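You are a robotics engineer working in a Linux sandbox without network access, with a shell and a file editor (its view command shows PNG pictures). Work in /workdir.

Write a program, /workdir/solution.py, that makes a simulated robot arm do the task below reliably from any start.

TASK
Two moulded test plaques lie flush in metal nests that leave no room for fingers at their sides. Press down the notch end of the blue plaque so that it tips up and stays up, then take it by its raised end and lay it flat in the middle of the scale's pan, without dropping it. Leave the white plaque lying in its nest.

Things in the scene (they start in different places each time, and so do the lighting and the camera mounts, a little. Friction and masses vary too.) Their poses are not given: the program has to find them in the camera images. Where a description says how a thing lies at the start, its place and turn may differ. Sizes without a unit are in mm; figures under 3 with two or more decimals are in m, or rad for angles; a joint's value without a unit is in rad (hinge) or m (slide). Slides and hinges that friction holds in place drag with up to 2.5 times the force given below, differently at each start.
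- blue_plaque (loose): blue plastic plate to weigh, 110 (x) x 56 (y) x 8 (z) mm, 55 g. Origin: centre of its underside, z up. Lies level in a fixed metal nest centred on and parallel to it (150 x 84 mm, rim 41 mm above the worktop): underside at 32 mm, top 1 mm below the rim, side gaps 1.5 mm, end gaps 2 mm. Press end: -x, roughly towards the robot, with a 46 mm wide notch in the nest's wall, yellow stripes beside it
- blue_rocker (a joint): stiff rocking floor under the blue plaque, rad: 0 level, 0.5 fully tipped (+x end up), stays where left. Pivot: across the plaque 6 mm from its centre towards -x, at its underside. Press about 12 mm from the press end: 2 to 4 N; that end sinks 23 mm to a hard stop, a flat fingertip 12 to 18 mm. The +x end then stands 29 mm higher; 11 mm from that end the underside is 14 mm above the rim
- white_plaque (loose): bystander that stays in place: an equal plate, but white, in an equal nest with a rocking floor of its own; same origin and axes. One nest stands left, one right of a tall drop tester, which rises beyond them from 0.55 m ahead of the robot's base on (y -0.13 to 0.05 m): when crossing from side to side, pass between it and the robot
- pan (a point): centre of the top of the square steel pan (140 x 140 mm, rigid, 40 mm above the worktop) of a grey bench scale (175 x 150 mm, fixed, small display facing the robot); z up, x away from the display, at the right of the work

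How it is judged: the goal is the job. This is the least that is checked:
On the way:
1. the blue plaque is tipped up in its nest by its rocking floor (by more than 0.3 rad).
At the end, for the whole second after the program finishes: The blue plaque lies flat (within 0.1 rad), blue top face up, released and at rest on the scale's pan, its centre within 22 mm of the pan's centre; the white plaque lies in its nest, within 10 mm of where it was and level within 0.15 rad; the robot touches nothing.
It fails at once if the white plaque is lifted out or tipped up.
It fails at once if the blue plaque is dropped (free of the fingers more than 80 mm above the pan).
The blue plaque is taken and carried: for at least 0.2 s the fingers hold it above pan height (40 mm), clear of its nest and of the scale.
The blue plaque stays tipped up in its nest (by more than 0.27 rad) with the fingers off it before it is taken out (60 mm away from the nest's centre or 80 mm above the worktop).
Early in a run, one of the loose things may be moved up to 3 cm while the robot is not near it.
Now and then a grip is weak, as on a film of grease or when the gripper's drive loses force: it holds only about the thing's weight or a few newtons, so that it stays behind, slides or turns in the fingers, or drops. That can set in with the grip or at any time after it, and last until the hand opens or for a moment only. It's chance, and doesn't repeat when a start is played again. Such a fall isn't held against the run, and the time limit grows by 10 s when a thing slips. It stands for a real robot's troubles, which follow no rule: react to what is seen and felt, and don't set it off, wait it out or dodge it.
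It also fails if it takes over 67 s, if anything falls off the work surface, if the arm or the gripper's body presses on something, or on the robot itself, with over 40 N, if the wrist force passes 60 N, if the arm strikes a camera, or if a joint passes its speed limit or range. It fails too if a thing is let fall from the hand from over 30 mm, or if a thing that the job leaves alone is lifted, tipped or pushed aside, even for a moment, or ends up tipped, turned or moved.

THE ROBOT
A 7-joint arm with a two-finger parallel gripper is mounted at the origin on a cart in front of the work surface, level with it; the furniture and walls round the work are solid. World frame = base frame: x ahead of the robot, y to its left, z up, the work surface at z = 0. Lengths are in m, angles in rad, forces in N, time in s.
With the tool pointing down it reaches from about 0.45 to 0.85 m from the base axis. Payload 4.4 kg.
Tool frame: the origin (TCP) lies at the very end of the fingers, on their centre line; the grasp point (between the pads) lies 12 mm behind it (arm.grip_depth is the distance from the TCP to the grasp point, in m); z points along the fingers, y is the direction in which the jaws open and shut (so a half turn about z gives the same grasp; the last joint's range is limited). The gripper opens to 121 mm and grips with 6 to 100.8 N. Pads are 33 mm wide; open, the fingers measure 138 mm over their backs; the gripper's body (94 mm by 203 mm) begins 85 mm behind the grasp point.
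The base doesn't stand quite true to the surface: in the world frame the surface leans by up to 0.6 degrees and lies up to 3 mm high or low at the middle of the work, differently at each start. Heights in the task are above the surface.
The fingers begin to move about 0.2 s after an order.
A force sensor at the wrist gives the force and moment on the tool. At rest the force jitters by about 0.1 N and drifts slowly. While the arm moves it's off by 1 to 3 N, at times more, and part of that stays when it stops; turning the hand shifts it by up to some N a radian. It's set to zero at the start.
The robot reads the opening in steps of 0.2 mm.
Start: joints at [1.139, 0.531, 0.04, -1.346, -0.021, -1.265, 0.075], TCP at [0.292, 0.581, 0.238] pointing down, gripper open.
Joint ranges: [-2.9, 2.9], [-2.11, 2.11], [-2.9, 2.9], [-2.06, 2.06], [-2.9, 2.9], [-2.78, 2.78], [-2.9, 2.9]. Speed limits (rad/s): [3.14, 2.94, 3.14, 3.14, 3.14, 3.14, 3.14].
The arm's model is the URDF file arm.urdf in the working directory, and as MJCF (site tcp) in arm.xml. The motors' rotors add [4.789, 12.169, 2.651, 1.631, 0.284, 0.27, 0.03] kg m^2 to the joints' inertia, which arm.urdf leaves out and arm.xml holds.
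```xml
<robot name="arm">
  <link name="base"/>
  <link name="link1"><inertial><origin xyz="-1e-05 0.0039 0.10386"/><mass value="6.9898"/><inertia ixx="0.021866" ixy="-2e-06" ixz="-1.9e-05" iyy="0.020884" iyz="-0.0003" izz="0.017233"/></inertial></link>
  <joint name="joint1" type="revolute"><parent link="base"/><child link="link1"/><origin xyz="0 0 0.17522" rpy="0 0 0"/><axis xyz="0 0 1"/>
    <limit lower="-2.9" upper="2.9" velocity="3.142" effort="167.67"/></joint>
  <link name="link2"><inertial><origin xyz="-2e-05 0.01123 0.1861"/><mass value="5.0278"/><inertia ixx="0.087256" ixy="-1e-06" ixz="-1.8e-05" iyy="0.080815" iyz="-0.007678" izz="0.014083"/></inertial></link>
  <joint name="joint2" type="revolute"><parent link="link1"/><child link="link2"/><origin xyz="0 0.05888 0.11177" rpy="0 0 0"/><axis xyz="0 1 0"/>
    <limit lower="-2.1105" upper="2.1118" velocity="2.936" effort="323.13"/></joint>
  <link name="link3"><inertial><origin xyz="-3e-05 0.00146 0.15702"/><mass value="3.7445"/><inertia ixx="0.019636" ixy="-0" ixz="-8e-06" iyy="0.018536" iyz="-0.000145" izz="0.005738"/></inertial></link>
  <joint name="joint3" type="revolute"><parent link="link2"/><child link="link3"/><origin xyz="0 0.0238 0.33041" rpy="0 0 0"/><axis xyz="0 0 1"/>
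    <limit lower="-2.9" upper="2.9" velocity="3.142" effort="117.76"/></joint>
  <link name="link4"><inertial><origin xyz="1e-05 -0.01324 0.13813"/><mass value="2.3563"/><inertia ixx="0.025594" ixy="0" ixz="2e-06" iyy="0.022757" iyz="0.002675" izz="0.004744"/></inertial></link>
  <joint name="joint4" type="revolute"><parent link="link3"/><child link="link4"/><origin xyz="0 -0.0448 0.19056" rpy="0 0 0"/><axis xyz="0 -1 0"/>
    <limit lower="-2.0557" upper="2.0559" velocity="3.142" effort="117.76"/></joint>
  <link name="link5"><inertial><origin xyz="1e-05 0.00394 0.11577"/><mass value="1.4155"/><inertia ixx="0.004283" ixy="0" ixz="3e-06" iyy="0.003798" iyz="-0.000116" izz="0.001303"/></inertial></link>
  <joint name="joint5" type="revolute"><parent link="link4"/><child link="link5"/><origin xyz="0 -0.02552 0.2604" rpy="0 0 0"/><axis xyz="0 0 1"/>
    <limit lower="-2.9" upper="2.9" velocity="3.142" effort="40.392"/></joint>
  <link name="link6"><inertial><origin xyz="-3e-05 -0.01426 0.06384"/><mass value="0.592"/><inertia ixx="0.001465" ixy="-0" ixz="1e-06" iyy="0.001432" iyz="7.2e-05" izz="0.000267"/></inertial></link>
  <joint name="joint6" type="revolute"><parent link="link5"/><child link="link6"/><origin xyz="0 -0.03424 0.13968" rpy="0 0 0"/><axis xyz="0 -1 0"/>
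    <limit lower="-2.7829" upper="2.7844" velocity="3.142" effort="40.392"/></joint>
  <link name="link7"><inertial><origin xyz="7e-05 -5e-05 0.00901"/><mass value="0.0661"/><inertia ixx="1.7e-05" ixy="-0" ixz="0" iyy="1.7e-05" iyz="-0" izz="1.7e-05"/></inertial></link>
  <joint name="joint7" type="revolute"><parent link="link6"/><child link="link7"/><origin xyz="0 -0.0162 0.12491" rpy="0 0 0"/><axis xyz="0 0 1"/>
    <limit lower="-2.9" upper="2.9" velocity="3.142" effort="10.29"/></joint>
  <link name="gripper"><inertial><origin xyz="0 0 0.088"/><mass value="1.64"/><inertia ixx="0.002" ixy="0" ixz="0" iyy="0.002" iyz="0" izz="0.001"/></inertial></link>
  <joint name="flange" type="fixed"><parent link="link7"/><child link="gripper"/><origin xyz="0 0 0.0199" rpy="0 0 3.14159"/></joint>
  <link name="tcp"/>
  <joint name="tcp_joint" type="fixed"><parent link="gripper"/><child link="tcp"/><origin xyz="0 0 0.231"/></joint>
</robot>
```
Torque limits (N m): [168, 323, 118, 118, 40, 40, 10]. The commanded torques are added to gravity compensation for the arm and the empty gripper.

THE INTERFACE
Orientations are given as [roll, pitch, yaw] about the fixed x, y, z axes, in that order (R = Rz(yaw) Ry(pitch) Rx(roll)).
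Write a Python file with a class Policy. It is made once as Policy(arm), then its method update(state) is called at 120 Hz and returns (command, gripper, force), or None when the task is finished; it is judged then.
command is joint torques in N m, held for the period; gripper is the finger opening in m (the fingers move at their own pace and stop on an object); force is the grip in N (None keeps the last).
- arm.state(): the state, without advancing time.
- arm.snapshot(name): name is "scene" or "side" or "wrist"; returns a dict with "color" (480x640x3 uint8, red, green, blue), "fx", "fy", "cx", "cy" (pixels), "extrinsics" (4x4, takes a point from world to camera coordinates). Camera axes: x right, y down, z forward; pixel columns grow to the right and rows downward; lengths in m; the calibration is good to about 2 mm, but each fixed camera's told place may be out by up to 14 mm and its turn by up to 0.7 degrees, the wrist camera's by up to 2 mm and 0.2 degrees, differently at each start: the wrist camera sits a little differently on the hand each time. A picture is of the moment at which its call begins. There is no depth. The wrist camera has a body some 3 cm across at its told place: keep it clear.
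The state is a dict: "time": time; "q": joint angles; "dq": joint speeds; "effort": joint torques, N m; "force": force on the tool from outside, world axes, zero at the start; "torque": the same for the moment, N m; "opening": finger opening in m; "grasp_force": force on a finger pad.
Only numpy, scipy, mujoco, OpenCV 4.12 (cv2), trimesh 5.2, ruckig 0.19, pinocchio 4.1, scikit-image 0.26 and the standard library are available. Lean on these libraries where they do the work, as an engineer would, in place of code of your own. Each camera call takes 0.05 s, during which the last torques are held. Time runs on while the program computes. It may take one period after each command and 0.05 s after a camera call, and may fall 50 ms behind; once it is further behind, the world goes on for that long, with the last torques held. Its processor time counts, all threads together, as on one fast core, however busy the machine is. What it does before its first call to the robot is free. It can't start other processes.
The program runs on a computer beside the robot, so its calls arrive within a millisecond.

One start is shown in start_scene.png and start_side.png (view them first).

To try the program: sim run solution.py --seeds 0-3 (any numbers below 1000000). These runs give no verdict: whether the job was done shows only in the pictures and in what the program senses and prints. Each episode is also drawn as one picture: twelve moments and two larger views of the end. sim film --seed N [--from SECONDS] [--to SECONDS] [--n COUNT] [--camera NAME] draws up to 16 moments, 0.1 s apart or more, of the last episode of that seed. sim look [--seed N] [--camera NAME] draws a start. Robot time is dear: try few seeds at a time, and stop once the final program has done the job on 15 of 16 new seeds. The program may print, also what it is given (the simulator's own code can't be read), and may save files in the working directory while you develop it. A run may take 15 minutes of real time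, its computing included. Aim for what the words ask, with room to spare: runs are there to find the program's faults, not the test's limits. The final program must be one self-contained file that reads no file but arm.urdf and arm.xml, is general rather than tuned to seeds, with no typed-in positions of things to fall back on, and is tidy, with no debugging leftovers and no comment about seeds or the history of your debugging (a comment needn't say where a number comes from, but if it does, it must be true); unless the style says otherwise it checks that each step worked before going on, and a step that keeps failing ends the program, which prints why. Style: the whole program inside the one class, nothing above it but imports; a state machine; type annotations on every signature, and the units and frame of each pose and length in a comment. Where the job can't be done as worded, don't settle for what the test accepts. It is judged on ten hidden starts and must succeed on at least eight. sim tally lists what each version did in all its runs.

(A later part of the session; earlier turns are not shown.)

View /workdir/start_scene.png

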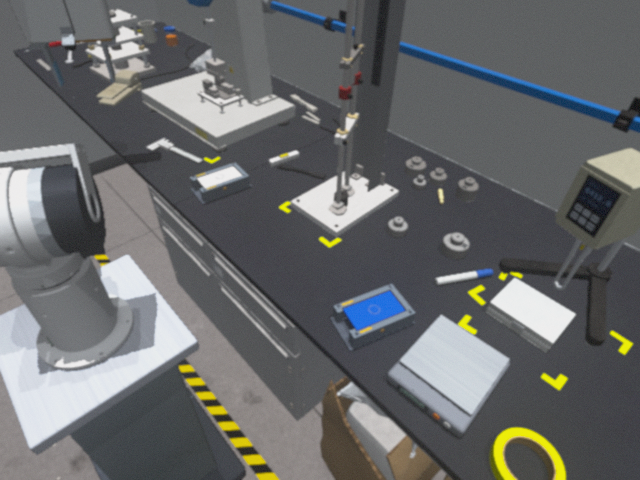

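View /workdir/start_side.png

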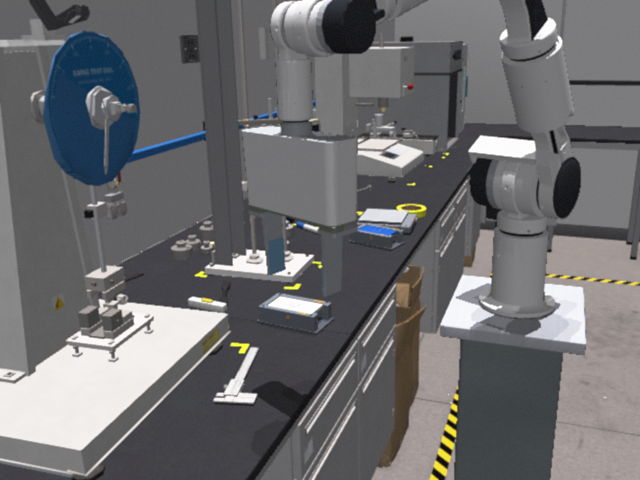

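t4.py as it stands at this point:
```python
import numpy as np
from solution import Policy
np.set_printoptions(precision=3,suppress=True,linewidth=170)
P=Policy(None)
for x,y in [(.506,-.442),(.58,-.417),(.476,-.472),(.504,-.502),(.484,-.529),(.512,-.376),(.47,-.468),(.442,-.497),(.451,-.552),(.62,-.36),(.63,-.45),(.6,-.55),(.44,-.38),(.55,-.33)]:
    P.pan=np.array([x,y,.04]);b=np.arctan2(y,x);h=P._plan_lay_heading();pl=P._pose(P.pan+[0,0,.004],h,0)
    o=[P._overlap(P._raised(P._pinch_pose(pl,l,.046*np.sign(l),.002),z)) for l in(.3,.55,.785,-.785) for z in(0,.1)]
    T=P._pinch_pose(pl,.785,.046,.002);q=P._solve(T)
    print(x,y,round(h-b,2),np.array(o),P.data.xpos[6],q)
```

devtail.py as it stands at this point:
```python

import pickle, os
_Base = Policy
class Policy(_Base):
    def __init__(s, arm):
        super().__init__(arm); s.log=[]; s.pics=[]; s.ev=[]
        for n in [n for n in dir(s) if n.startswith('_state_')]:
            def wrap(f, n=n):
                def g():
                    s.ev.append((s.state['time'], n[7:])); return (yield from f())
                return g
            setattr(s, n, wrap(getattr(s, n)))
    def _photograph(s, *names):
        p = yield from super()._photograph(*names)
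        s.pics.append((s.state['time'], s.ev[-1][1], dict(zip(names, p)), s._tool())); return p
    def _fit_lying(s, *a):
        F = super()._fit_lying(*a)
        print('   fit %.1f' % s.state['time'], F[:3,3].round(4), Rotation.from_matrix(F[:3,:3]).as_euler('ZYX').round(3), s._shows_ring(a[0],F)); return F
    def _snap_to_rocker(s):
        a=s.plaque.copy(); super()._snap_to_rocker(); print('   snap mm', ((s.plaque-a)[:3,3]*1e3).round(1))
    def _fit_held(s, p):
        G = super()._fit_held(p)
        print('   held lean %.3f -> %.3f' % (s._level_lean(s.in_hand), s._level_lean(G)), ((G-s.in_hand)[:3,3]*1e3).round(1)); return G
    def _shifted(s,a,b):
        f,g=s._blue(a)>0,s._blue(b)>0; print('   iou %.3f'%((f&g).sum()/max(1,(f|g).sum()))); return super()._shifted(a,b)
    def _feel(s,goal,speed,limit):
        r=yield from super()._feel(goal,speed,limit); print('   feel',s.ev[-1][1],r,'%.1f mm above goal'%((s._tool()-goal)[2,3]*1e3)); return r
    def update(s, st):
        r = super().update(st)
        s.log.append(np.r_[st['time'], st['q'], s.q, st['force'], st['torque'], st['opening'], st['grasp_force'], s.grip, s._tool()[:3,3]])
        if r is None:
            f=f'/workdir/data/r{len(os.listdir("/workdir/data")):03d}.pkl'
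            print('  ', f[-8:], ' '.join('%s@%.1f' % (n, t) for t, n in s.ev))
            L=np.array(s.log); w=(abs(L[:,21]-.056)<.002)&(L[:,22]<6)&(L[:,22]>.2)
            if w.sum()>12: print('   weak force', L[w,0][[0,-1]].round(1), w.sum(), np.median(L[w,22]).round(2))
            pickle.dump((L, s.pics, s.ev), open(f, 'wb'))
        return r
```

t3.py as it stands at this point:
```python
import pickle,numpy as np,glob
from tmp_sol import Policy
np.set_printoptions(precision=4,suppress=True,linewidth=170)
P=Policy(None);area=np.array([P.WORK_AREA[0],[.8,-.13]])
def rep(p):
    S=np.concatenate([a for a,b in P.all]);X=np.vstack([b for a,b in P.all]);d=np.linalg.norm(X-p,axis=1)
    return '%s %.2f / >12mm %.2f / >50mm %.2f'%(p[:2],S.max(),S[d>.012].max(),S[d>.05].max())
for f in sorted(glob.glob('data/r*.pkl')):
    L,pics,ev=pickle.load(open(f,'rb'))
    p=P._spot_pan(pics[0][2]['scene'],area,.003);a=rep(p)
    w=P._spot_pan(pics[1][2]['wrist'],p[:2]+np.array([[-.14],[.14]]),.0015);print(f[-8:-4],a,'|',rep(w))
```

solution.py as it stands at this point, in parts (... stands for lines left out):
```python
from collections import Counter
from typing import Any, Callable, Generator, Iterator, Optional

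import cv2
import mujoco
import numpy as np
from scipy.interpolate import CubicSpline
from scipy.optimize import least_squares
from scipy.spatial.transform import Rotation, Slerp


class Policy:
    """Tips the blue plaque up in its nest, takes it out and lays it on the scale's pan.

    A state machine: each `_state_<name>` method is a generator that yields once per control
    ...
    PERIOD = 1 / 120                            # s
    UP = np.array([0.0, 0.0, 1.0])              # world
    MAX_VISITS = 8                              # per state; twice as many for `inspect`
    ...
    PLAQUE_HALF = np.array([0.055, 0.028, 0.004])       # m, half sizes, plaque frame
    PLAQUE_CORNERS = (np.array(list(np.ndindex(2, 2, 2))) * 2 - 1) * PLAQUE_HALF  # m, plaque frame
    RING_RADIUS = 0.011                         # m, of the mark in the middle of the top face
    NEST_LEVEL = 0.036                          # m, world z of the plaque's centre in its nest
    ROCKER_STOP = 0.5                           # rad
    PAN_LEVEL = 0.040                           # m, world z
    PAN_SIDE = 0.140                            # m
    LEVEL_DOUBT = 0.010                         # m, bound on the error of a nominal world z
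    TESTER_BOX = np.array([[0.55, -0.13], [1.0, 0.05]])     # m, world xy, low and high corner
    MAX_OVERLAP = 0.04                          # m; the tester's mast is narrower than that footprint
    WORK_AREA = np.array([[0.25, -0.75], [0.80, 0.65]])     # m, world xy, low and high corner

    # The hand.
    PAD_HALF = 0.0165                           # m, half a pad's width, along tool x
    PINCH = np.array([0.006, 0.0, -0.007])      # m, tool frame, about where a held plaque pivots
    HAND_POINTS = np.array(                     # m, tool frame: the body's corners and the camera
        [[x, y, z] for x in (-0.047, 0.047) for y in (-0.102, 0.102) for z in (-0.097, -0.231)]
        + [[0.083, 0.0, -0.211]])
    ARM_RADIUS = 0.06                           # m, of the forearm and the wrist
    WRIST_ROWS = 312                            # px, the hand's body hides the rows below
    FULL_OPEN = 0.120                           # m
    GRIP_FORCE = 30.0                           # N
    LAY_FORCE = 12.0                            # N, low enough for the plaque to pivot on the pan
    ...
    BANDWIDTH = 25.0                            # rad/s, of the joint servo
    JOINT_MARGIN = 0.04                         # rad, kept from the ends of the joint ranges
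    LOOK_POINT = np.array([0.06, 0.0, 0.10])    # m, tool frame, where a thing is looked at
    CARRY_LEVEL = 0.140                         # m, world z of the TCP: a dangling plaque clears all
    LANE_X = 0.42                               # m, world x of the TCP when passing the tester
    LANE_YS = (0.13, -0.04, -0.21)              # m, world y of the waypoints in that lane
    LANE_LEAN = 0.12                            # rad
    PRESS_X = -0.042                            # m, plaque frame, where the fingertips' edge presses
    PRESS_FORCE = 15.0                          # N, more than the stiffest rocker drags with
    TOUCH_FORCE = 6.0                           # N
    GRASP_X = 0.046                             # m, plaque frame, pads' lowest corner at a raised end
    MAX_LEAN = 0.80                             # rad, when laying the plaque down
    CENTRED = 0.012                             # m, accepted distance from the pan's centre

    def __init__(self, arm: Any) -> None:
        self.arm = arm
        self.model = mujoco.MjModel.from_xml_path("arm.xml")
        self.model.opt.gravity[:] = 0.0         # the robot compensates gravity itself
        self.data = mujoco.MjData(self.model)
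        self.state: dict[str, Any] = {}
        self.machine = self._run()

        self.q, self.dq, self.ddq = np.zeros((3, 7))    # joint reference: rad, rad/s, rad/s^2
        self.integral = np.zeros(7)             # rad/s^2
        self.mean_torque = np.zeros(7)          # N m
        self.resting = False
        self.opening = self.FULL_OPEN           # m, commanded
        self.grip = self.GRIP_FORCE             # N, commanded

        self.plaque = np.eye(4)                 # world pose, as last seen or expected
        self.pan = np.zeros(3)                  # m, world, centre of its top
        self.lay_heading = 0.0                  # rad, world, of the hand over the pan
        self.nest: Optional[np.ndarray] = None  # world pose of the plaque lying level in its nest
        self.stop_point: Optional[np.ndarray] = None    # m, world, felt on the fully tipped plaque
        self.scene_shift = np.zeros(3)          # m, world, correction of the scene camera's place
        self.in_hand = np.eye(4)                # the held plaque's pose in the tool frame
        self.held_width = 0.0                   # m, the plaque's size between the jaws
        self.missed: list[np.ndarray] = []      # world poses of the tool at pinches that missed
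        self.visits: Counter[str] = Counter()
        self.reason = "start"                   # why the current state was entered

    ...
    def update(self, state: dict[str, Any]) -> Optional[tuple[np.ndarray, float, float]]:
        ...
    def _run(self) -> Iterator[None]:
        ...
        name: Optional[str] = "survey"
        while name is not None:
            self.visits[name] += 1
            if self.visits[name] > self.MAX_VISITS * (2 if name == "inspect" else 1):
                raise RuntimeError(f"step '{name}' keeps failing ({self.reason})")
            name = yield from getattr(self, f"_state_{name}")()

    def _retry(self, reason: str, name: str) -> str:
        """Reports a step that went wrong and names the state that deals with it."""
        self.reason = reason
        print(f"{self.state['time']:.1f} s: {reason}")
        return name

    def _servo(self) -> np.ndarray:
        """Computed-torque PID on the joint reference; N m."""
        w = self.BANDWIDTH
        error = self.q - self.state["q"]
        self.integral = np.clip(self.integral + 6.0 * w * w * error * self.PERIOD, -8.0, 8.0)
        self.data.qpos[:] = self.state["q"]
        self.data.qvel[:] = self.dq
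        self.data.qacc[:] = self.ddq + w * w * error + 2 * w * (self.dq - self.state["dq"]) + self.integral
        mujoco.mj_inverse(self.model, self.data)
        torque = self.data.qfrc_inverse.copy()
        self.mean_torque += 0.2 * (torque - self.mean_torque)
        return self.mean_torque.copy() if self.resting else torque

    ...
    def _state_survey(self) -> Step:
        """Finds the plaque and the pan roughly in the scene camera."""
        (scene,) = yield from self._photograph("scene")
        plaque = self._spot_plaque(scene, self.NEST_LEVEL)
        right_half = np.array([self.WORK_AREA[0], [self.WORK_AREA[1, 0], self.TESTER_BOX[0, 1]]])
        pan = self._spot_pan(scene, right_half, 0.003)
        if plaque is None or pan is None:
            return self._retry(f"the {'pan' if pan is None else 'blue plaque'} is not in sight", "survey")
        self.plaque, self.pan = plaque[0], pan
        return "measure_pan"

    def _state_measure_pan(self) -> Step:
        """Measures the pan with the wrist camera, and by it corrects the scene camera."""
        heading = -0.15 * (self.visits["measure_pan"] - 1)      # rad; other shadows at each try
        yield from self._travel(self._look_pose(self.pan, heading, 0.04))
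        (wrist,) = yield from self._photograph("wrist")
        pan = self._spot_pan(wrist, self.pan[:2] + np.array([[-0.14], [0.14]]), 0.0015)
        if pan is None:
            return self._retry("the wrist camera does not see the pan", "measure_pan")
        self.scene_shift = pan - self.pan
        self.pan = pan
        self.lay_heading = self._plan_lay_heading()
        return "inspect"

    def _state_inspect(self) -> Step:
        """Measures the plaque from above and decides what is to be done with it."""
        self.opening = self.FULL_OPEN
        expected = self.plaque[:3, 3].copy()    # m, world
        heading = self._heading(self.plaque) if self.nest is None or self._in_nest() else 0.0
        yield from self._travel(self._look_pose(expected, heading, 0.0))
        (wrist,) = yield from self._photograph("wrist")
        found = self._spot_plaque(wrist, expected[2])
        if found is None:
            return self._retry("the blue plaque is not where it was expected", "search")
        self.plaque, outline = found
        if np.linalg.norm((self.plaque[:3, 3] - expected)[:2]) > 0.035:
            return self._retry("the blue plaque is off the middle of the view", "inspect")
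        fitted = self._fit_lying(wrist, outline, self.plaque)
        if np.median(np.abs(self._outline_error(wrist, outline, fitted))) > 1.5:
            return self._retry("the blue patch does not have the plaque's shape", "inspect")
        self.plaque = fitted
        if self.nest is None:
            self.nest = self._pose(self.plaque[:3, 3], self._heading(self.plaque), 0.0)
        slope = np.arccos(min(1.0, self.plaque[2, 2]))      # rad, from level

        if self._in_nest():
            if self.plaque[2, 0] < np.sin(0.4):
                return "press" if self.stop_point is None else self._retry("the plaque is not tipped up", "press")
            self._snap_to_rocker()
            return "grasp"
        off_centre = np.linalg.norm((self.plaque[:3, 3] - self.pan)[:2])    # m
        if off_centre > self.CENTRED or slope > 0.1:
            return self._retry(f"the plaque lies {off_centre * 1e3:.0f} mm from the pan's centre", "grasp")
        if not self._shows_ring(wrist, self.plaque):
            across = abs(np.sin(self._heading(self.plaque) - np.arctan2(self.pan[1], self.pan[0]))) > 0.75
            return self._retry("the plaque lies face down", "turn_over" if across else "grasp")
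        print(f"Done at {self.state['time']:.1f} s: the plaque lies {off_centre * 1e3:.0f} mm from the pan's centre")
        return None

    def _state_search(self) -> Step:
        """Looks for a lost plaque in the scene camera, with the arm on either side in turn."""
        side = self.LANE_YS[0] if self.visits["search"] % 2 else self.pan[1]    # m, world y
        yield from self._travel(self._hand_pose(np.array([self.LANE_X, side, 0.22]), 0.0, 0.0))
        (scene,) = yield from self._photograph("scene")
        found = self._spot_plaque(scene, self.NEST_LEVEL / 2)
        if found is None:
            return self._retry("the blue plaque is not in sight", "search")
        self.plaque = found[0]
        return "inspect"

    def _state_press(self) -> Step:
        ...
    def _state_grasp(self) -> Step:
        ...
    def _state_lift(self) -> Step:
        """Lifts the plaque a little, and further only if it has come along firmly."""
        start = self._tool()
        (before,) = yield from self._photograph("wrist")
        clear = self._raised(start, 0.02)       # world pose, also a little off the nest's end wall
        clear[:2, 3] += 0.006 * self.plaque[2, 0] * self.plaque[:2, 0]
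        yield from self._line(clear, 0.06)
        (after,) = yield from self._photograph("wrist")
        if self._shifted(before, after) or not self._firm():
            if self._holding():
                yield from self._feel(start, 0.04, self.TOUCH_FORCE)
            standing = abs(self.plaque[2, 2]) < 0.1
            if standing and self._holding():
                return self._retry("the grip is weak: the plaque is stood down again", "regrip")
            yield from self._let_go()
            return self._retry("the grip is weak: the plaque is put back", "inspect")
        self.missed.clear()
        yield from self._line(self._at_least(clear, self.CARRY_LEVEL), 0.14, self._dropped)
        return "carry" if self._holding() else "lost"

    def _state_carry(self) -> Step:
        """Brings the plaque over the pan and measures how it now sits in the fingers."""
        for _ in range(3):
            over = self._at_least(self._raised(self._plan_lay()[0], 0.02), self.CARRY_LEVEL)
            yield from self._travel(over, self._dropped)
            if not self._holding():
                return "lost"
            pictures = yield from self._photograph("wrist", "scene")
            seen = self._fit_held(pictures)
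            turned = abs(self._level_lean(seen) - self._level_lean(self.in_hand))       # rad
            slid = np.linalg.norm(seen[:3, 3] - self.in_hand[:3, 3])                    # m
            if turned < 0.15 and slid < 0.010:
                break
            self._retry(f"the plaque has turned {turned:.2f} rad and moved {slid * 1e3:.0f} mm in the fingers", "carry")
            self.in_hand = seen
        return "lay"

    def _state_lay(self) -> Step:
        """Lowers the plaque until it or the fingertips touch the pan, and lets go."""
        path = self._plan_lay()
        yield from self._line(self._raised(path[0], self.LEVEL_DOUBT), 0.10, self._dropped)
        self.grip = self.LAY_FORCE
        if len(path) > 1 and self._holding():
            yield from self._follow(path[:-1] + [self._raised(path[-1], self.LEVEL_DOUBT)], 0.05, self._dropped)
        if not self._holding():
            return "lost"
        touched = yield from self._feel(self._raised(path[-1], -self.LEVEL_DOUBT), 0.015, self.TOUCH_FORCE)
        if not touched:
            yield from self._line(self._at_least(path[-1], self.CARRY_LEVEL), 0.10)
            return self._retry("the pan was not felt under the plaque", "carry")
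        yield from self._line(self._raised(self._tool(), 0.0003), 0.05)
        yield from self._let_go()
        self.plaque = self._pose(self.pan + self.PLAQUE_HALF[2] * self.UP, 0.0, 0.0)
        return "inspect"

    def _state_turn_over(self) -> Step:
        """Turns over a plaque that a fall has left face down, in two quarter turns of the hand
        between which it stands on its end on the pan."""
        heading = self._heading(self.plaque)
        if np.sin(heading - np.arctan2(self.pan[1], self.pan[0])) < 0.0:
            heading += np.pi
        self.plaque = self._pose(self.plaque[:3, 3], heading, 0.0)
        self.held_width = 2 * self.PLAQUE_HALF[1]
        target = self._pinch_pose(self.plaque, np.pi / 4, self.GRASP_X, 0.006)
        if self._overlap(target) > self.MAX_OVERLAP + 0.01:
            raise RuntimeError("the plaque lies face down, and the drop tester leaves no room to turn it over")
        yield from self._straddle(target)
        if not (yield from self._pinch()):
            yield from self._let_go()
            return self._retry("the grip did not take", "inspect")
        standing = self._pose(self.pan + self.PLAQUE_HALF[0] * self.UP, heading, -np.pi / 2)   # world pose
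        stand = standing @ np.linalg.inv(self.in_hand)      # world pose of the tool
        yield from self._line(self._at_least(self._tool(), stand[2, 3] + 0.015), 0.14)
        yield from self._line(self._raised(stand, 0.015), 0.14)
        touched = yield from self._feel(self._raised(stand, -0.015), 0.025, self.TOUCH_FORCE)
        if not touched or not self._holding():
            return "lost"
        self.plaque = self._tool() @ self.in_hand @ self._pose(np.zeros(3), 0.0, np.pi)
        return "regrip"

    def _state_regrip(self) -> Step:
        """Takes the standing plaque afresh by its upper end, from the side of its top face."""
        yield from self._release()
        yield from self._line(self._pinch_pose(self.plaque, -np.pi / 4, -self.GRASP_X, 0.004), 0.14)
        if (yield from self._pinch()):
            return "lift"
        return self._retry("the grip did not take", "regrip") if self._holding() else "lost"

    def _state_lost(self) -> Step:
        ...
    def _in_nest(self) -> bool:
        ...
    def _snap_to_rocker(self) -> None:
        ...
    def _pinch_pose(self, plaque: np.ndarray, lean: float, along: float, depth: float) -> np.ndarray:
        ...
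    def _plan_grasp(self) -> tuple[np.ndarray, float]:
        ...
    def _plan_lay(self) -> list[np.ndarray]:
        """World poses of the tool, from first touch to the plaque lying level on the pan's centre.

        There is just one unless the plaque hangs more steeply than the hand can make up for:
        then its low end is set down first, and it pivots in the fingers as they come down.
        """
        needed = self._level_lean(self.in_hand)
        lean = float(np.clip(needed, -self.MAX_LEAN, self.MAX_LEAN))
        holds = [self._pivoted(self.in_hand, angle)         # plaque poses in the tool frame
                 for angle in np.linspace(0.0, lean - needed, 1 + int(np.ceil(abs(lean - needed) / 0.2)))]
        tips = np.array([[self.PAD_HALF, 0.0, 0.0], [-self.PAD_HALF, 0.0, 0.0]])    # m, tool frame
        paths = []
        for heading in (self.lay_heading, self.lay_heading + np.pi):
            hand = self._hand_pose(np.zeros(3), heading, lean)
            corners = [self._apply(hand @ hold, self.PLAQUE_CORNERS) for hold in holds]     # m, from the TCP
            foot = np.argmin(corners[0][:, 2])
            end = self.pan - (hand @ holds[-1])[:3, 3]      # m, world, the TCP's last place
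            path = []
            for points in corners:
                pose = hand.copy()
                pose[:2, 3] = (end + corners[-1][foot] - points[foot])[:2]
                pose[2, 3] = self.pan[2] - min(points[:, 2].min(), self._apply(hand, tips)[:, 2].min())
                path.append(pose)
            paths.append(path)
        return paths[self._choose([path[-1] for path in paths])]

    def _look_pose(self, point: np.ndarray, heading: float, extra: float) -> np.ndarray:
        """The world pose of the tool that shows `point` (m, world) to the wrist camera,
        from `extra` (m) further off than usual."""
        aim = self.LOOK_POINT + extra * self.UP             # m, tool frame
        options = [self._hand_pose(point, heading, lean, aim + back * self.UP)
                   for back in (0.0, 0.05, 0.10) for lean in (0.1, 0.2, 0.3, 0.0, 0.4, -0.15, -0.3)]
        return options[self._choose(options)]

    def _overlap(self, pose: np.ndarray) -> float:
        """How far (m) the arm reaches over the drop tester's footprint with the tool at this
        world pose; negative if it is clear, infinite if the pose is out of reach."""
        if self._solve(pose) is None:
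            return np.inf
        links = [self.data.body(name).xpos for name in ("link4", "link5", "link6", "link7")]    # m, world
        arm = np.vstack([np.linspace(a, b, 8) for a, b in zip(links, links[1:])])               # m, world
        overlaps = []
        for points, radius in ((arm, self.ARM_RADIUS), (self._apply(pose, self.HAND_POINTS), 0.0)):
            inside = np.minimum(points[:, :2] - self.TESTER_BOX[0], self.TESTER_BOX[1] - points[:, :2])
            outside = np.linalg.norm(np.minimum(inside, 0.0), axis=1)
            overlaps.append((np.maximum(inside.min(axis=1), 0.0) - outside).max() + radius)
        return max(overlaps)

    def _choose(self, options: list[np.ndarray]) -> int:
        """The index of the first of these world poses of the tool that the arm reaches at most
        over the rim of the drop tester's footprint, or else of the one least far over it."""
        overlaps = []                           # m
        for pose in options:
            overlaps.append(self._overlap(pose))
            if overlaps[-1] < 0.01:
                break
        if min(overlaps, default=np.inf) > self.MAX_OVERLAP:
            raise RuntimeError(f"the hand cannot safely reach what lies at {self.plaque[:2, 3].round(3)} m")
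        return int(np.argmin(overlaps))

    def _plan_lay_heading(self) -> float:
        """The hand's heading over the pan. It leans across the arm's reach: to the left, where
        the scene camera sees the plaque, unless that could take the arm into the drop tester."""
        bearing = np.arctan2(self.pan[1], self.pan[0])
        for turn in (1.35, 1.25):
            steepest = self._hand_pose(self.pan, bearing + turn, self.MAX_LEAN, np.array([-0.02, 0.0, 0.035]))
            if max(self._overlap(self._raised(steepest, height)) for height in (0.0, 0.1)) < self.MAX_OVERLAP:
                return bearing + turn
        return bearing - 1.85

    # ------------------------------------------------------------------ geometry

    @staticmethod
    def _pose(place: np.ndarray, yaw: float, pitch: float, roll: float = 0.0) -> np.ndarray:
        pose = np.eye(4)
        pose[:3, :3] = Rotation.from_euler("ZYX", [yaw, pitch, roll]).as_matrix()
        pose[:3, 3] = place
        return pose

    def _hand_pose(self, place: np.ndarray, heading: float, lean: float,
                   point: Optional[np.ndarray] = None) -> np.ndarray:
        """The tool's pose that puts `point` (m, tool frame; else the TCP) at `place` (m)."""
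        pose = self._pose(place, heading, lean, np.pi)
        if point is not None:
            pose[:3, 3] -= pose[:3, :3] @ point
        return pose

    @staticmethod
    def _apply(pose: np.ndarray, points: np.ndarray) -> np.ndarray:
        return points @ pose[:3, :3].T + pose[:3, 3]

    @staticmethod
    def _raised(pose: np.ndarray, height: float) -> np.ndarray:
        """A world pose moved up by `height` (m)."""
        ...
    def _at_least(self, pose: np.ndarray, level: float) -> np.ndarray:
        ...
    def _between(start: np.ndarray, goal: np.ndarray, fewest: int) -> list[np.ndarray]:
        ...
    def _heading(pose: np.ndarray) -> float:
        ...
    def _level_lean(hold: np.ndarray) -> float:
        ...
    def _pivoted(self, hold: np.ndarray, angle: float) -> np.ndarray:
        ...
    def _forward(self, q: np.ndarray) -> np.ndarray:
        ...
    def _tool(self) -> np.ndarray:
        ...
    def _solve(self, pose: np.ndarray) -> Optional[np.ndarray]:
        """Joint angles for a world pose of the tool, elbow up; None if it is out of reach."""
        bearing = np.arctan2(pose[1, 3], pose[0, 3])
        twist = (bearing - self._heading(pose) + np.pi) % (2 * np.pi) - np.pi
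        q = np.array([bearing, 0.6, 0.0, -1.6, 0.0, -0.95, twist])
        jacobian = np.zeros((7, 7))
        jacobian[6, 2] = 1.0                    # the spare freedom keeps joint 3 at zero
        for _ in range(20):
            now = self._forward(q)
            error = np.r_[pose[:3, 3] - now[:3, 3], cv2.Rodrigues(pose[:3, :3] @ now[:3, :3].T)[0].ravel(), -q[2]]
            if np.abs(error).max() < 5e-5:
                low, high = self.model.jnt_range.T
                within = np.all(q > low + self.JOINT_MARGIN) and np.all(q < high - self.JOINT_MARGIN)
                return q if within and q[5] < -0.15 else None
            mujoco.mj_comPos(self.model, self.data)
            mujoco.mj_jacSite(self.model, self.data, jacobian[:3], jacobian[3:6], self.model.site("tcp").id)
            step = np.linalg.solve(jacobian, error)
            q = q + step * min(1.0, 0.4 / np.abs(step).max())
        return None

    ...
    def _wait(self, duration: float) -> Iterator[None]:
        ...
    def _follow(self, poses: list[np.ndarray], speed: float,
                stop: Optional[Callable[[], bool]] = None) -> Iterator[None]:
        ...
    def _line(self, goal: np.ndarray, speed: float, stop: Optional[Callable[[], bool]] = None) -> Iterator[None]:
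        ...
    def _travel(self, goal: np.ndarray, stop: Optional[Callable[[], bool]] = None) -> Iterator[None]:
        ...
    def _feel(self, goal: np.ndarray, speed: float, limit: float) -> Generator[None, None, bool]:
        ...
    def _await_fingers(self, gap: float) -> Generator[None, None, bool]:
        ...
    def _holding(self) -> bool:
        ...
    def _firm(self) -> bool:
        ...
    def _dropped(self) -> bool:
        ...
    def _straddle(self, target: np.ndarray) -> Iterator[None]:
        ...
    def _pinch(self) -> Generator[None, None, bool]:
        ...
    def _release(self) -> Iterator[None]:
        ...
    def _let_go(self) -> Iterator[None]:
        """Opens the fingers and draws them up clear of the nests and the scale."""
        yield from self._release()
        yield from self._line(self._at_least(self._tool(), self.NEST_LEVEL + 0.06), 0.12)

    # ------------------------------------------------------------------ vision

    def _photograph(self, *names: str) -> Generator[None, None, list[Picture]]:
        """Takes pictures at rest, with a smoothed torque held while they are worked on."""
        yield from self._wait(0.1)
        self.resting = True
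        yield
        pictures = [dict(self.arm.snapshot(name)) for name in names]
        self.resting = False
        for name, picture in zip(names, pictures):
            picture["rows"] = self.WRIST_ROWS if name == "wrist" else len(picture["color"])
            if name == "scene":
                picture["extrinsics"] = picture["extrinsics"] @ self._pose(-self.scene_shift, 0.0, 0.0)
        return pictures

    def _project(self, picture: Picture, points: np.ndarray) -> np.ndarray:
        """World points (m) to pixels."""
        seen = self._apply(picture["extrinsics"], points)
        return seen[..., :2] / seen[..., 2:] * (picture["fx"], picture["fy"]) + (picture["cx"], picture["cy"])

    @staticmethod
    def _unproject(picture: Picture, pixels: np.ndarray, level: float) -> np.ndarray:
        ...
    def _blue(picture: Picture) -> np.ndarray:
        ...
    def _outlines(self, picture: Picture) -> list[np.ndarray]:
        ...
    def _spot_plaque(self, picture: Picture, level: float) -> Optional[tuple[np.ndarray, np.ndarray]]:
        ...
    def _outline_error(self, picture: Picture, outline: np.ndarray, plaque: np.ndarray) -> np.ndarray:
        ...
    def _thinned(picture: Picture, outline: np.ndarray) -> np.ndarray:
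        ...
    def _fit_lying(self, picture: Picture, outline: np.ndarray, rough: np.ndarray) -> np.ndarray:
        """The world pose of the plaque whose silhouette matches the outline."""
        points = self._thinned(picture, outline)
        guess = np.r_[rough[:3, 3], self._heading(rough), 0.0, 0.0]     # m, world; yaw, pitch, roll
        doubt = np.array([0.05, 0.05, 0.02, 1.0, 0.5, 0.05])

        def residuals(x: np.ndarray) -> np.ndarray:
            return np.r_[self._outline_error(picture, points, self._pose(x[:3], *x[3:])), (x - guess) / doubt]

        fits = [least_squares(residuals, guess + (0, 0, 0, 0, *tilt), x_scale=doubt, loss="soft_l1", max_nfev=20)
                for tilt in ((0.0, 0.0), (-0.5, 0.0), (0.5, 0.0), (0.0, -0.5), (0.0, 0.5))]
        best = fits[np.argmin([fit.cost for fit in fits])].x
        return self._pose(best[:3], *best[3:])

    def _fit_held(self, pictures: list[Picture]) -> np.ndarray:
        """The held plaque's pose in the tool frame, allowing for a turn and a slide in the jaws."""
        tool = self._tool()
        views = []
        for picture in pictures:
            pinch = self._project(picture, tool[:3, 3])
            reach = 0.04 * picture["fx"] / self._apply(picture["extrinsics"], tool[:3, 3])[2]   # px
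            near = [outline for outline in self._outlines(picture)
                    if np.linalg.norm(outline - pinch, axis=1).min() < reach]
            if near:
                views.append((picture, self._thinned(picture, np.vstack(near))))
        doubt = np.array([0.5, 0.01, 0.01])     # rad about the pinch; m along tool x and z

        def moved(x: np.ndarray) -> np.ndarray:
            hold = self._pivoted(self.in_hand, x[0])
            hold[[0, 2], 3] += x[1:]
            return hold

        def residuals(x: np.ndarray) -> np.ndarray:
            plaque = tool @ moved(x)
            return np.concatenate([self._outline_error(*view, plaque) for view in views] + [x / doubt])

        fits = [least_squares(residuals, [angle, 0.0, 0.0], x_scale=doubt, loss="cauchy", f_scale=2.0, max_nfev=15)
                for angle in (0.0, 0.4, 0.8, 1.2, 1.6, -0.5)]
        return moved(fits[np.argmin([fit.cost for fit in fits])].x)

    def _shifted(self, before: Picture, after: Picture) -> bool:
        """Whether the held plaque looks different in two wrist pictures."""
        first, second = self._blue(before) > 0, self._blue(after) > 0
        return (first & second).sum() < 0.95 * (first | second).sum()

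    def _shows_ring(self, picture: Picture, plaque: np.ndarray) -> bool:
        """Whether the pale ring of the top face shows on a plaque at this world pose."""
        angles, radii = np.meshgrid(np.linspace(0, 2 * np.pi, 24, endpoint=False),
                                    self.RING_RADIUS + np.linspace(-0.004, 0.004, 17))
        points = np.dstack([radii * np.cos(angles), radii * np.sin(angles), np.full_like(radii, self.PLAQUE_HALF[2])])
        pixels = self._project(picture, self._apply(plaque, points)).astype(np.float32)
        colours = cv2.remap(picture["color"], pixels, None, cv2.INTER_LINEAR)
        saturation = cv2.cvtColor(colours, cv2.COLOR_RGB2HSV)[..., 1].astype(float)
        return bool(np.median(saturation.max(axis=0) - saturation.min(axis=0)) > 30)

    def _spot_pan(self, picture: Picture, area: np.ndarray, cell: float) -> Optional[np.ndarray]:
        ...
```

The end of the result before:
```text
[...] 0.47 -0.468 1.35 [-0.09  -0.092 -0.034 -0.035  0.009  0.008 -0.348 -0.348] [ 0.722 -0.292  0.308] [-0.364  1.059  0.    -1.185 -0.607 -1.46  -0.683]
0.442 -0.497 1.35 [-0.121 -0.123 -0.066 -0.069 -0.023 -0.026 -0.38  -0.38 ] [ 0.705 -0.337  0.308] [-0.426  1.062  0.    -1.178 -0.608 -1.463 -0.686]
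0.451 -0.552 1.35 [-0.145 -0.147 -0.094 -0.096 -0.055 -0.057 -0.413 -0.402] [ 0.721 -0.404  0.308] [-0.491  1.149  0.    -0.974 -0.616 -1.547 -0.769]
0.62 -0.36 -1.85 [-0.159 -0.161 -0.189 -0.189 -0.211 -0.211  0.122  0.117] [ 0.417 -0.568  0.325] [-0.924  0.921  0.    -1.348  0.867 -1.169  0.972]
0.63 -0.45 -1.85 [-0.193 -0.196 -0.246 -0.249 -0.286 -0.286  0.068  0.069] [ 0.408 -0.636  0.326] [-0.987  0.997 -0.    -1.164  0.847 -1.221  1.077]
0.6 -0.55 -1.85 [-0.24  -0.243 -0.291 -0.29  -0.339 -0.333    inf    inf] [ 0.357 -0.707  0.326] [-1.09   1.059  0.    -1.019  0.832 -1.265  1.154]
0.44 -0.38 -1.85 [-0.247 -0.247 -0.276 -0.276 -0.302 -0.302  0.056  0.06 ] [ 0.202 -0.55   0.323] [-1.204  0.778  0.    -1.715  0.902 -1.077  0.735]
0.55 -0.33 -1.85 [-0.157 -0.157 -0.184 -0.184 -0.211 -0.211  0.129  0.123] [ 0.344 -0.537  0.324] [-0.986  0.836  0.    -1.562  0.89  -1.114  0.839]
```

```bash
cd /workdir; python - <<'E'
s=open('/workdir/solution.py').read()
def rep(a,b):
    global s
    assert s.count(a)==1,(s.count(a),a)
    s=s.replace(a,b)
def between(a,b,new):
    global s
    i=s.index(a);j=s.index(b,i);s=s[:i]+new+s[j:]
between("    TESTER_BOX","    WORK_AREA",'''    # Keep-out zones round the tall fixtures: m, world xy, low and high corner. Each is some 5 cm
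    # wider than the tall part itself, so the arm may reach MAX_OVERLAP (m) into it if it must.
    TESTER_ZONE = np.array([[0.55, -0.13], [1.0, 0.05]])
    STAND_ZONE = np.array([[0.645, -0.65], [1.0, -0.47]])   # the keypad head beyond the scale
    MAX_OVERLAP = 0.04
''')
s=s.replace("TESTER_BOX[0, 1]","TESTER_ZONE[0, 1]")
rep("for y in (-0.102, 0.102) for z","for y in np.linspace(-0.102, 0.102, 5) for z")
rep("the body's corners and the camera","the body's edges and the camera")
rep("    MAX_LEAN = 0.80                             # rad, when laying the plaque down\n","""    MAX_LEAN = 1.0                              # rad, when laying the plaque down
    TURN_LEAN = -0.6                            # rad, at the start of each quarter turn of the plaque
    TURN_X = 0.038                              # m, as GRASP_X, for turning the plaque over
""")
between("    def _overlap","    def _choose",'''    def _overlap(self, pose: np.ndarray) -> float:
        """How far (m) the arm reaches into a keep-out zone with the tool at this world pose;
        negative if it is clear, infinite if the pose is out of reach."""
        if self._solve(pose) is None:
            return np.inf
        links = [self.data.body(name).xpos for name in ("link4", "link5", "link6", "link7")]    # m, world
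        arm = np.vstack([np.linspace(a, b, 8) for a, b in zip(links, links[1:])])               # m, world
        overlaps = []
        for points, radius in ((arm, self.ARM_RADIUS), (self._apply(pose, self.HAND_POINTS), 0.0)):
            for low, high in (self.TESTER_ZONE, self.STAND_ZONE):
                inside = np.minimum(points[:, :2] - low, high - points[:, :2])
                outside = np.linalg.norm(np.minimum(inside, 0.0), axis=1)
                overlaps.append((np.maximum(inside.min(axis=1), 0.0) - outside).max() + radius)
        return max(overlaps)

''')
rep('''reaches at most
        over the rim of the drop tester's footprint, or else of the one least far over it."""''','''reaches no more
        than grazing the keep-out zones, or else of the one that goes least far into them."""''')
between("    def _plan_lay_heading","    # ------------------------------------------------------------------ geometry",'''    def _plan_lay_heading(self) -> float:
        """The hand's heading over the pan. It leans across the arm's reach, to the open side on
        the right, along the line that leaves most room on the left for turning the plaque over."""
        headings = np.arctan2(self.pan[1], self.pan[0]) - np.linspace(1.5, 2.0, 6)
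        poses = [self._pinch_pose(self._pose(self.pan, heading, 0.0), self.TURN_LEAN, -self.TURN_X, 0.0)
                 for heading in headings]
        return float(headings[np.argmin([self._overlap(pose) for pose in poses])])

''')
between("        paths = []\n","    def _look_pose",'''        hand = self._hand_pose(np.zeros(3), self.lay_heading + (np.pi if lean < -0.2 else 0.0), lean)
        corners = [self._apply(hand @ hold, self.PLAQUE_CORNERS) for hold in holds]     # m, from the TCP
        foot = np.argmin(corners[0][:, 2])
        end = self.pan - (hand @ holds[-1])[:3, 3]          # m, world, the TCP's last place
        path = []
        for points in corners:
            pose = hand.copy()
            pose[:2, 3] = (end + corners[-1][foot] - points[foot])[:2]
            pose[2, 3] = self.pan[2] - min(points[:, 2].min(), self._apply(hand, tips)[:, 2].min())
            path.append(pose)
        return path

''')
rep('''        options = [self._hand_pose(point, heading, lean, aim + back * self.UP)
                   for back in (0.0, 0.05, 0.10) for lean in (0.1, 0.2, 0.3, 0.0, 0.4, -0.15, -0.3)]''',
'''        options = [self._hand_pose(point, turn, lean, aim + back * self.UP) for turn in (heading, 0.0)
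                   for back in (0.0, 0.06) for lean in (0.1, 0.2, 0.3, 0.0, 0.4, -0.15, -0.3)]''')
rep('''        heading = self._heading(self.plaque) if self.nest is None or self._in_nest() else 0.0
        yield from self._travel(self._look_pose(expected, heading, 0.0))''','''        yield from self._travel(self._look_pose(expected, self._heading(self.plaque), 0.0))''')
rep('''        self.plaque = self._pose(self.pan + self.PLAQUE_HALF[2] * self.UP, 0.0, 0.0)
        return "inspect"''','''        self.plaque = self._pose(self.pan + self.PLAQUE_HALF[2] * self.UP, self._heading(path[-1]), 0.0)
        return "inspect"''')
rep('''            across = abs(np.sin(self._heading(self.plaque) - np.arctan2(self.pan[1], self.pan[0]))) > 0.75
            return self._retry("the plaque lies face down", "turn_over" if across else "grasp")''','''            in_line = abs(np.sin(self._heading(self.plaque) - self.lay_heading)) < 0.15
            return self._retry("the plaque lies face down", "turn_over" if in_line else "grasp")''')
rep('''        if np.sin(heading - np.arctan2(self.pan[1], self.pan[0])) < 0.0:''','''        if np.cos(heading - self.lay_heading) < 0.0:''')
rep('''self._pinch_pose(self.plaque, np.pi / 4, self.GRASP_X, 0.006)
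        if self._overlap(target) > self.MAX_OVERLAP + 0.01:
            raise RuntimeError("the plaque lies face down, and the drop tester leaves no room to turn it over")''','''self._pinch_pose(self.plaque, self.TURN_LEAN, -self.TURN_X, 0.008)
        if self._overlap(target) > self.MAX_OVERLAP:
            raise RuntimeError("the plaque lies face down, and the fixtures leave no room to turn it over")''')
rep("self.UP, heading, -np.pi / 2)","self.UP, heading, np.pi / 2)")
rep("self._pinch_pose(self.plaque, -np.pi / 4, -self.GRASP_X, 0.004), 0.14)","self._pinch_pose(self.plaque, np.pi / 2 + self.TURN_LEAN, self.TURN_X, 0.003), 0.14)")
between("    @staticmethod\n    def _between","    @staticmethod\n    def _heading",'''    def _twist(self, pose: np.ndarray) -> float:
        """The heading of a world pose of the tool from its bearing, within half a turn."""
        return (self._heading(pose) - np.arctan2(pose[1, 3], pose[0, 3]) + np.pi) % (2 * np.pi) - np.pi

    def _between(self, start: np.ndarray, goal: np.ndarray, fewest: int) -> list[np.ndarray]:
        """Poses on the straight way from one world pose of the tool to another, the last being
        the goal. The hand turns the way round that the last joint's range allows."""
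        headings = [np.arctan2(pose[1, 3], pose[0, 3]) + self._twist(pose) for pose in (start, goal)]
        swing = (headings[1] - headings[0]) * self.UP       # rad, world rotation vector
        first = Rotation.from_matrix(start[:3, :3])
        tilt = (Rotation.from_rotvec(-swing) * Rotation.from_matrix(goal[:3, :3]) * first.inv()).as_rotvec()
        count = max(fewest, int(np.ceil(np.linalg.norm(swing) / 0.5)), int(np.ceil(np.linalg.norm(tilt) / 0.2)))
        shares = np.arange(1, count + 1)[:, None] / count
        poses = start + shares[:, None] * (goal - start)
        poses[:, :3, :3] = (Rotation.from_rotvec(shares * swing) * Rotation.from_rotvec(shares * tilt) * first).as_matrix()
        return list(poses)

''')
rep("import Rotation, Slerp","import Rotation")
rep('''        bearing = np.arctan2(pose[1, 3], pose[0, 3])
        twist = (bearing - self._heading(pose) + np.pi) % (2 * np.pi) - np.pi
        q = np.array([bearing, 0.6, 0.0, -1.6, 0.0, -0.95, twist])''','''        q = np.array([np.arctan2(pose[1, 3], pose[0, 3]), 0.6, 0.0, -1.6, 0.0, -0.95, -self._twist(pose)])''')
# wrist-only measurement of the held plaque
rep('''            pictures = yield from self._photograph("wrist", "scene")
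            seen = self._fit_held(pictures)
            turned = abs(self._level_lean(seen) - self._level_lean(self.in_hand))       # rad
            slid = np.linalg.norm(seen[:3, 3] - self.in_hand[:3, 3])                    # m
            if turned < 0.15 and slid < 0.010:
                break
            self._retry(f"the plaque has turned {turned:.2f} rad and moved {slid * 1e3:.0f} mm in the fingers", "carry")
            self.in_hand = seen
''','''            wrist = yield from self._photograph("wrist")
            if not self._shifted(wrist):
                break
            seen = self._fit_held(wrist)
            turned = abs(self._level_lean(seen) - self._level_lean(self.in_hand))       # rad
            self._report(f"the plaque has shifted in the fingers, and turned {turned:.2f} rad")
            self.in_hand, self.held_mask = seen, self._blue(wrist) > 0
''')
between("    def _fit_held","        doubt = np.array([0.5, 0.01",'''    def _fit_held(self, wrist: Picture) -> np.ndarray:
        """The held plaque's pose in the tool frame, allowing for a turn and a slide in the jaws."""
        tool = self._tool()
        points = self._thinned(wrist, max(self._outlines(wrist), key=len, default=np.zeros((0, 2))))
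''')
rep('''            plaque = tool @ moved(x)
            return np.concatenate([self._outline_error(*view, plaque) for view in views] + [x / doubt])''','''            return np.r_[self._outline_error(wrist, points, tool @ moved(x)), x / doubt]''')
rep('''loss="cauchy", f_scale=2.0, max_nfev=15)''','''loss="soft_l1", max_nfev=20)''')
between("    def _shifted","    def _shows_ring",'''    def _shifted(self, wrist: Picture) -> bool:
        """Whether the held plaque no longer covers the same part of the wrist picture."""
        lower = slice(self.WRIST_ROWS // 2, None)           # rows; the scenery shows above
        then, now = self.held_mask[lower], self._blue(wrist)[lower] > 0
        return (then & now).sum() < 0.95 * (then | now).sum()

''')
rep('''        (before,) = yield from self._photograph("wrist")
''','''        self.held_mask = self._blue((yield from self._photograph("wrist"))) > 0
''')
rep('''        (after,) = yield from self._photograph("wrist")
        if self._shifted(before, after) or''','''        wrist = yield from self._photograph("wrist")
        if self._shifted(wrist) or''')
s=s.replace("(wrist,) = yield","wrist = yield").replace("(scene,) = yield","scene = yield")
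between("    def _photograph","    def _project",'''    def _photograph(self, name: str) -> Generator[None, None, Picture]:
        """Takes a picture at rest, with a smoothed torque held while it is worked on."""
        yield from self._wait(0.1)
        self.resting = True
        yield
        picture = dict(self.arm.snapshot(name))
        self.resting = False
        picture["rows"] = self.WRIST_ROWS if name == "wrist" else len(picture["color"])
        return picture

''')
rep("        self.scene_shift = pan - self.pan\n","")
rep("        self.scene_shift = np.zeros(3)          # m, world, correction of the scene camera's place\n","")
rep("with the wrist camera, and by it corrects the scene camera.","with the wrist camera, while the hand is still empty.")
rep("        self.missed: list","        self.held_mask = np.zeros(0, bool)      # where the wrist camera saw it in the fingers\n        self.missed: list")
between("    def _retry","    def _servo",'''    def _report(self, event: str) -> None:
        self.reason = event
        print(f"{self.state['time']:.1f} s: {event}")

    def _retry(self, reason: str, name: str) -> str:
        """Reports a step that went wrong and names the state that deals with it."""
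        self._report(reason)
        return name

''')
open('/workdir/solution.py','w').write(s)
d=open('devtail.py').read()
d=d.replace("def _photograph(s, *names):","def _photograph(s, name):").replace("super()._photograph(*names)","super()._photograph(name)").replace("dict(zip(names, p))","{name:p}")
d=d.replace('''    def _shifted(s,a,b):
        f,g=s._blue(a)>0,s._blue(b)>0; print('   iou %.3f'%((f&g).sum()/max(1,(f|g).sum()))); return super()._shifted(a,b)''','''    def _shifted(s,b):
        f,g=s.held_mask[156:],s._blue(b)[156:]>0; print('   iou %.3f'%((f&g).sum()/max(1,(f|g).sum()))); return super()._shifted(b)''')
open('devtail.py','w').write(d)
E
cat > t4.py <<'E'
import numpy as np,pickle,glob,cv2
from solution import Policy
np.set_printoptions(precision=3,suppress=True,linewidth=170)
P=Policy(None)
for x,y in [(.506,-.442),(.58,-.417),(.476,-.472),(.504,-.502),(.484,-.529),(.512,-.376),(.47,-.468),(.442,-.497),(.451,-.552),(.62,-.36),(.55,-.46),(.44,-.38),(.55,-.33)]:
    P.pan=np.array([x,y,.04]);b=np.arctan2(y,x);h=P._plan_lay_heading();pl=P._pose(P.pan+[0,0,.004],h,0)
    o=[P._overlap(P._raised(P._pinch_pose(pl,l,.04*np.sign(l),.002),z)) for l in(.3,.55,1.,-.6) for z in(0,.1)]
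    T=P._pinch_pose(pl,1.,.046,.002);q=P._solve(T)
    print(x,y,round(h-b,2),np.array(o),P.data.xpos[6],q[[3,5,6]],round(P._heading(P._look_pose(P.pan,h,0)),2))
# wrist-only in-hand fit: real pictures with a deliberately wrong prior, then drawn silhouettes
for f in sorted(glob.glob('data/r*.pkl'))[:10]:
    L,pics,ev=pickle.load(open(f,'rb'))
    c=[p for p in pics if p[1]=='carry'];l=[p for p in pics if p[1]=='lift']
    if not c: continue
    i=[p for p in pics if p[1]=='inspect'][1][2]['wrist'];T,o=P._spot_plaque(i,.036);G=np.linalg.inv(l[0][3])@P._fit_lying(i,o,T);G[1,3]=0
    P._tool=lambda:c[0][3];w=c[0][2]['wrist'];P.held_mask=P._blue(l[0][2]['wrist'])>0
    r=[]
    for a in(0,-.4):
        P.in_hand=P._pivoted(G,a);H=P._fit_held(w);r+=[P._level_lean(H)-P._level_lean(G),np.linalg.norm((H-G)[:3,3])]
    P.in_hand=G
    for a in(.2,.5,.8,1.1,1.5):
        K=P._pivoted(G,a);K[2,3]+=.003;im=np.zeros((480,640,3),'u1');cv2.fillConvexPoly(im,cv2.convexHull(((P._project(w,P._apply(c[0][3]@K,P.PLAQUE_CORNERS)))*16).astype('i4')),(30,90,200),cv2.LINE_8,4)
        r+=[P._level_lean(P._fit_held(dict(w,color=im)))-P._level_lean(K)]
    print(f[-8:-4],P._shifted(w),np.array(r))
E
python t4.py
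```

```text
0.506 -0.442 -1.9 [-0.095 -0.095 -0.12  -0.12  -0.164 -0.164  0.001  0.001] [ 0.527 -0.423  0.521] [-1.485 -1.257  0.73 ] -2.62
0.58 -0.417 -2.0 [-0.021 -0.021 -0.046 -0.046 -0.09  -0.09   0.034  0.035] [ 0.6   -0.398  0.521] [-1.475 -1.192  0.776] -2.62
0.476 -0.472 -1.5 [-0.097 -0.097 -0.116 -0.116 -0.149 -0.149 -0.014 -0.017] [ 0.495 -0.451  0.521] [-1.046 -1.605  0.803] -2.28
0.504 -0.502 -1.5 [-0.069 -0.069 -0.088 -0.088 -0.121 -0.121  0.009  0.009] [ 0.523 -0.481  0.521] [-0.884 -1.658  0.888] -2.28
0.484 -0.529 -1.5 [-0.093 -0.093 -0.112 -0.112 -0.148 -0.148 -0.004 -0.004] [ 0.504 -0.509  0.521] [-0.859 -1.666  0.9  ] -2.33
0.512 -0.376 -2.0 [-0.09  -0.09  -0.115 -0.115 -0.16  -0.16   0.039  0.04 ] [ 0.532 -0.357  0.521] [-1.676 -1.17   0.627] -2.63
0.47 -0.468 -1.7 [-0.119 -0.119 -0.142 -0.142 -0.182 -0.182 -0.018 -0.018] [ 0.491 -0.449  0.521] [-1.298 -1.418  0.763] -2.48
0.442 -0.497 -1.5 [-0.136 -0.136 -0.156 -0.156 -0.191 -0.191 -0.042 -0.042] [ 0.462 -0.477  0.521] [-1.065 -1.599  0.793] -2.34
0.451 -0.552 -1.5 [-0.13  -0.13  -0.151 -0.151 -0.191 -0.191  0.018  0.018] [ 0.472 -0.533  0.521] [-0.878 -1.66   0.891] -2.39
0.62 -0.36 -2.0 [-0.005 -0.005 -0.006 -0.006 -0.037 -0.037  0.076  0.079] [ 0.638 -0.339  0.521] [-1.468 -1.193  0.781] -2.53
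0.55 -0.46 -1.8 [-0.04  -0.04  -0.063 -0.063 -0.103 -0.103  0.01   0.009] [ 0.495 -0.5    0.517] [-1.246 -1.368  0.842] -2.5
0.44 -0.38 -2.0 [-0.17  -0.17  -0.196 -0.196 -0.242 -0.242  0.006  0.005] [ 0.461 -0.362  0.521] [-1.8   -1.157  0.528] -2.71
0.55 -0.33 -2.0 [-0.068 -0.068 -0.076 -0.076 -0.11  -0.11   0.086  0.079] [ 0.568 -0.309  0.521] [-1.661 -1.172  0.638] -2.54
r004 False [-0.012  0.003 -0.015  0.003 -0.008 -0.004 -0.002  0.004  0.003]
r005 False [-0.018  0.002 -0.024  0.002 -0.003 -0.008 -0.004 -0.     0.001]
r006 False [-0.055  0.002 -0.057  0.002 -0.011 -0.008 -0.006  0.007 -0.001]
r007 False [ 0.142  0.009  0.14   0.008 -0.011 -0.007 -0.002  0.002  0.002]
r008 False [ 0.645  0.025  0.645  0.025 -0.009 -0.006 -0.004  0.005  0.002]
r009 False [ 0.423  0.018  0.423  0.018 -0.006 -0.002  0.004  0.001  0.   ]
r011 False [-0.082  0.002 -0.084  0.002 -0.005 -0.007 -0.001  0.004  0.005]
r012 False [ 0.47   0.02   0.47   0.02  -0.005 -0.     0.028  0.004  0.003]
r013 False [-0.038  0.001 -0.04   0.001 -0.012 -0.01  -0.005  0.005  0.   ]
```

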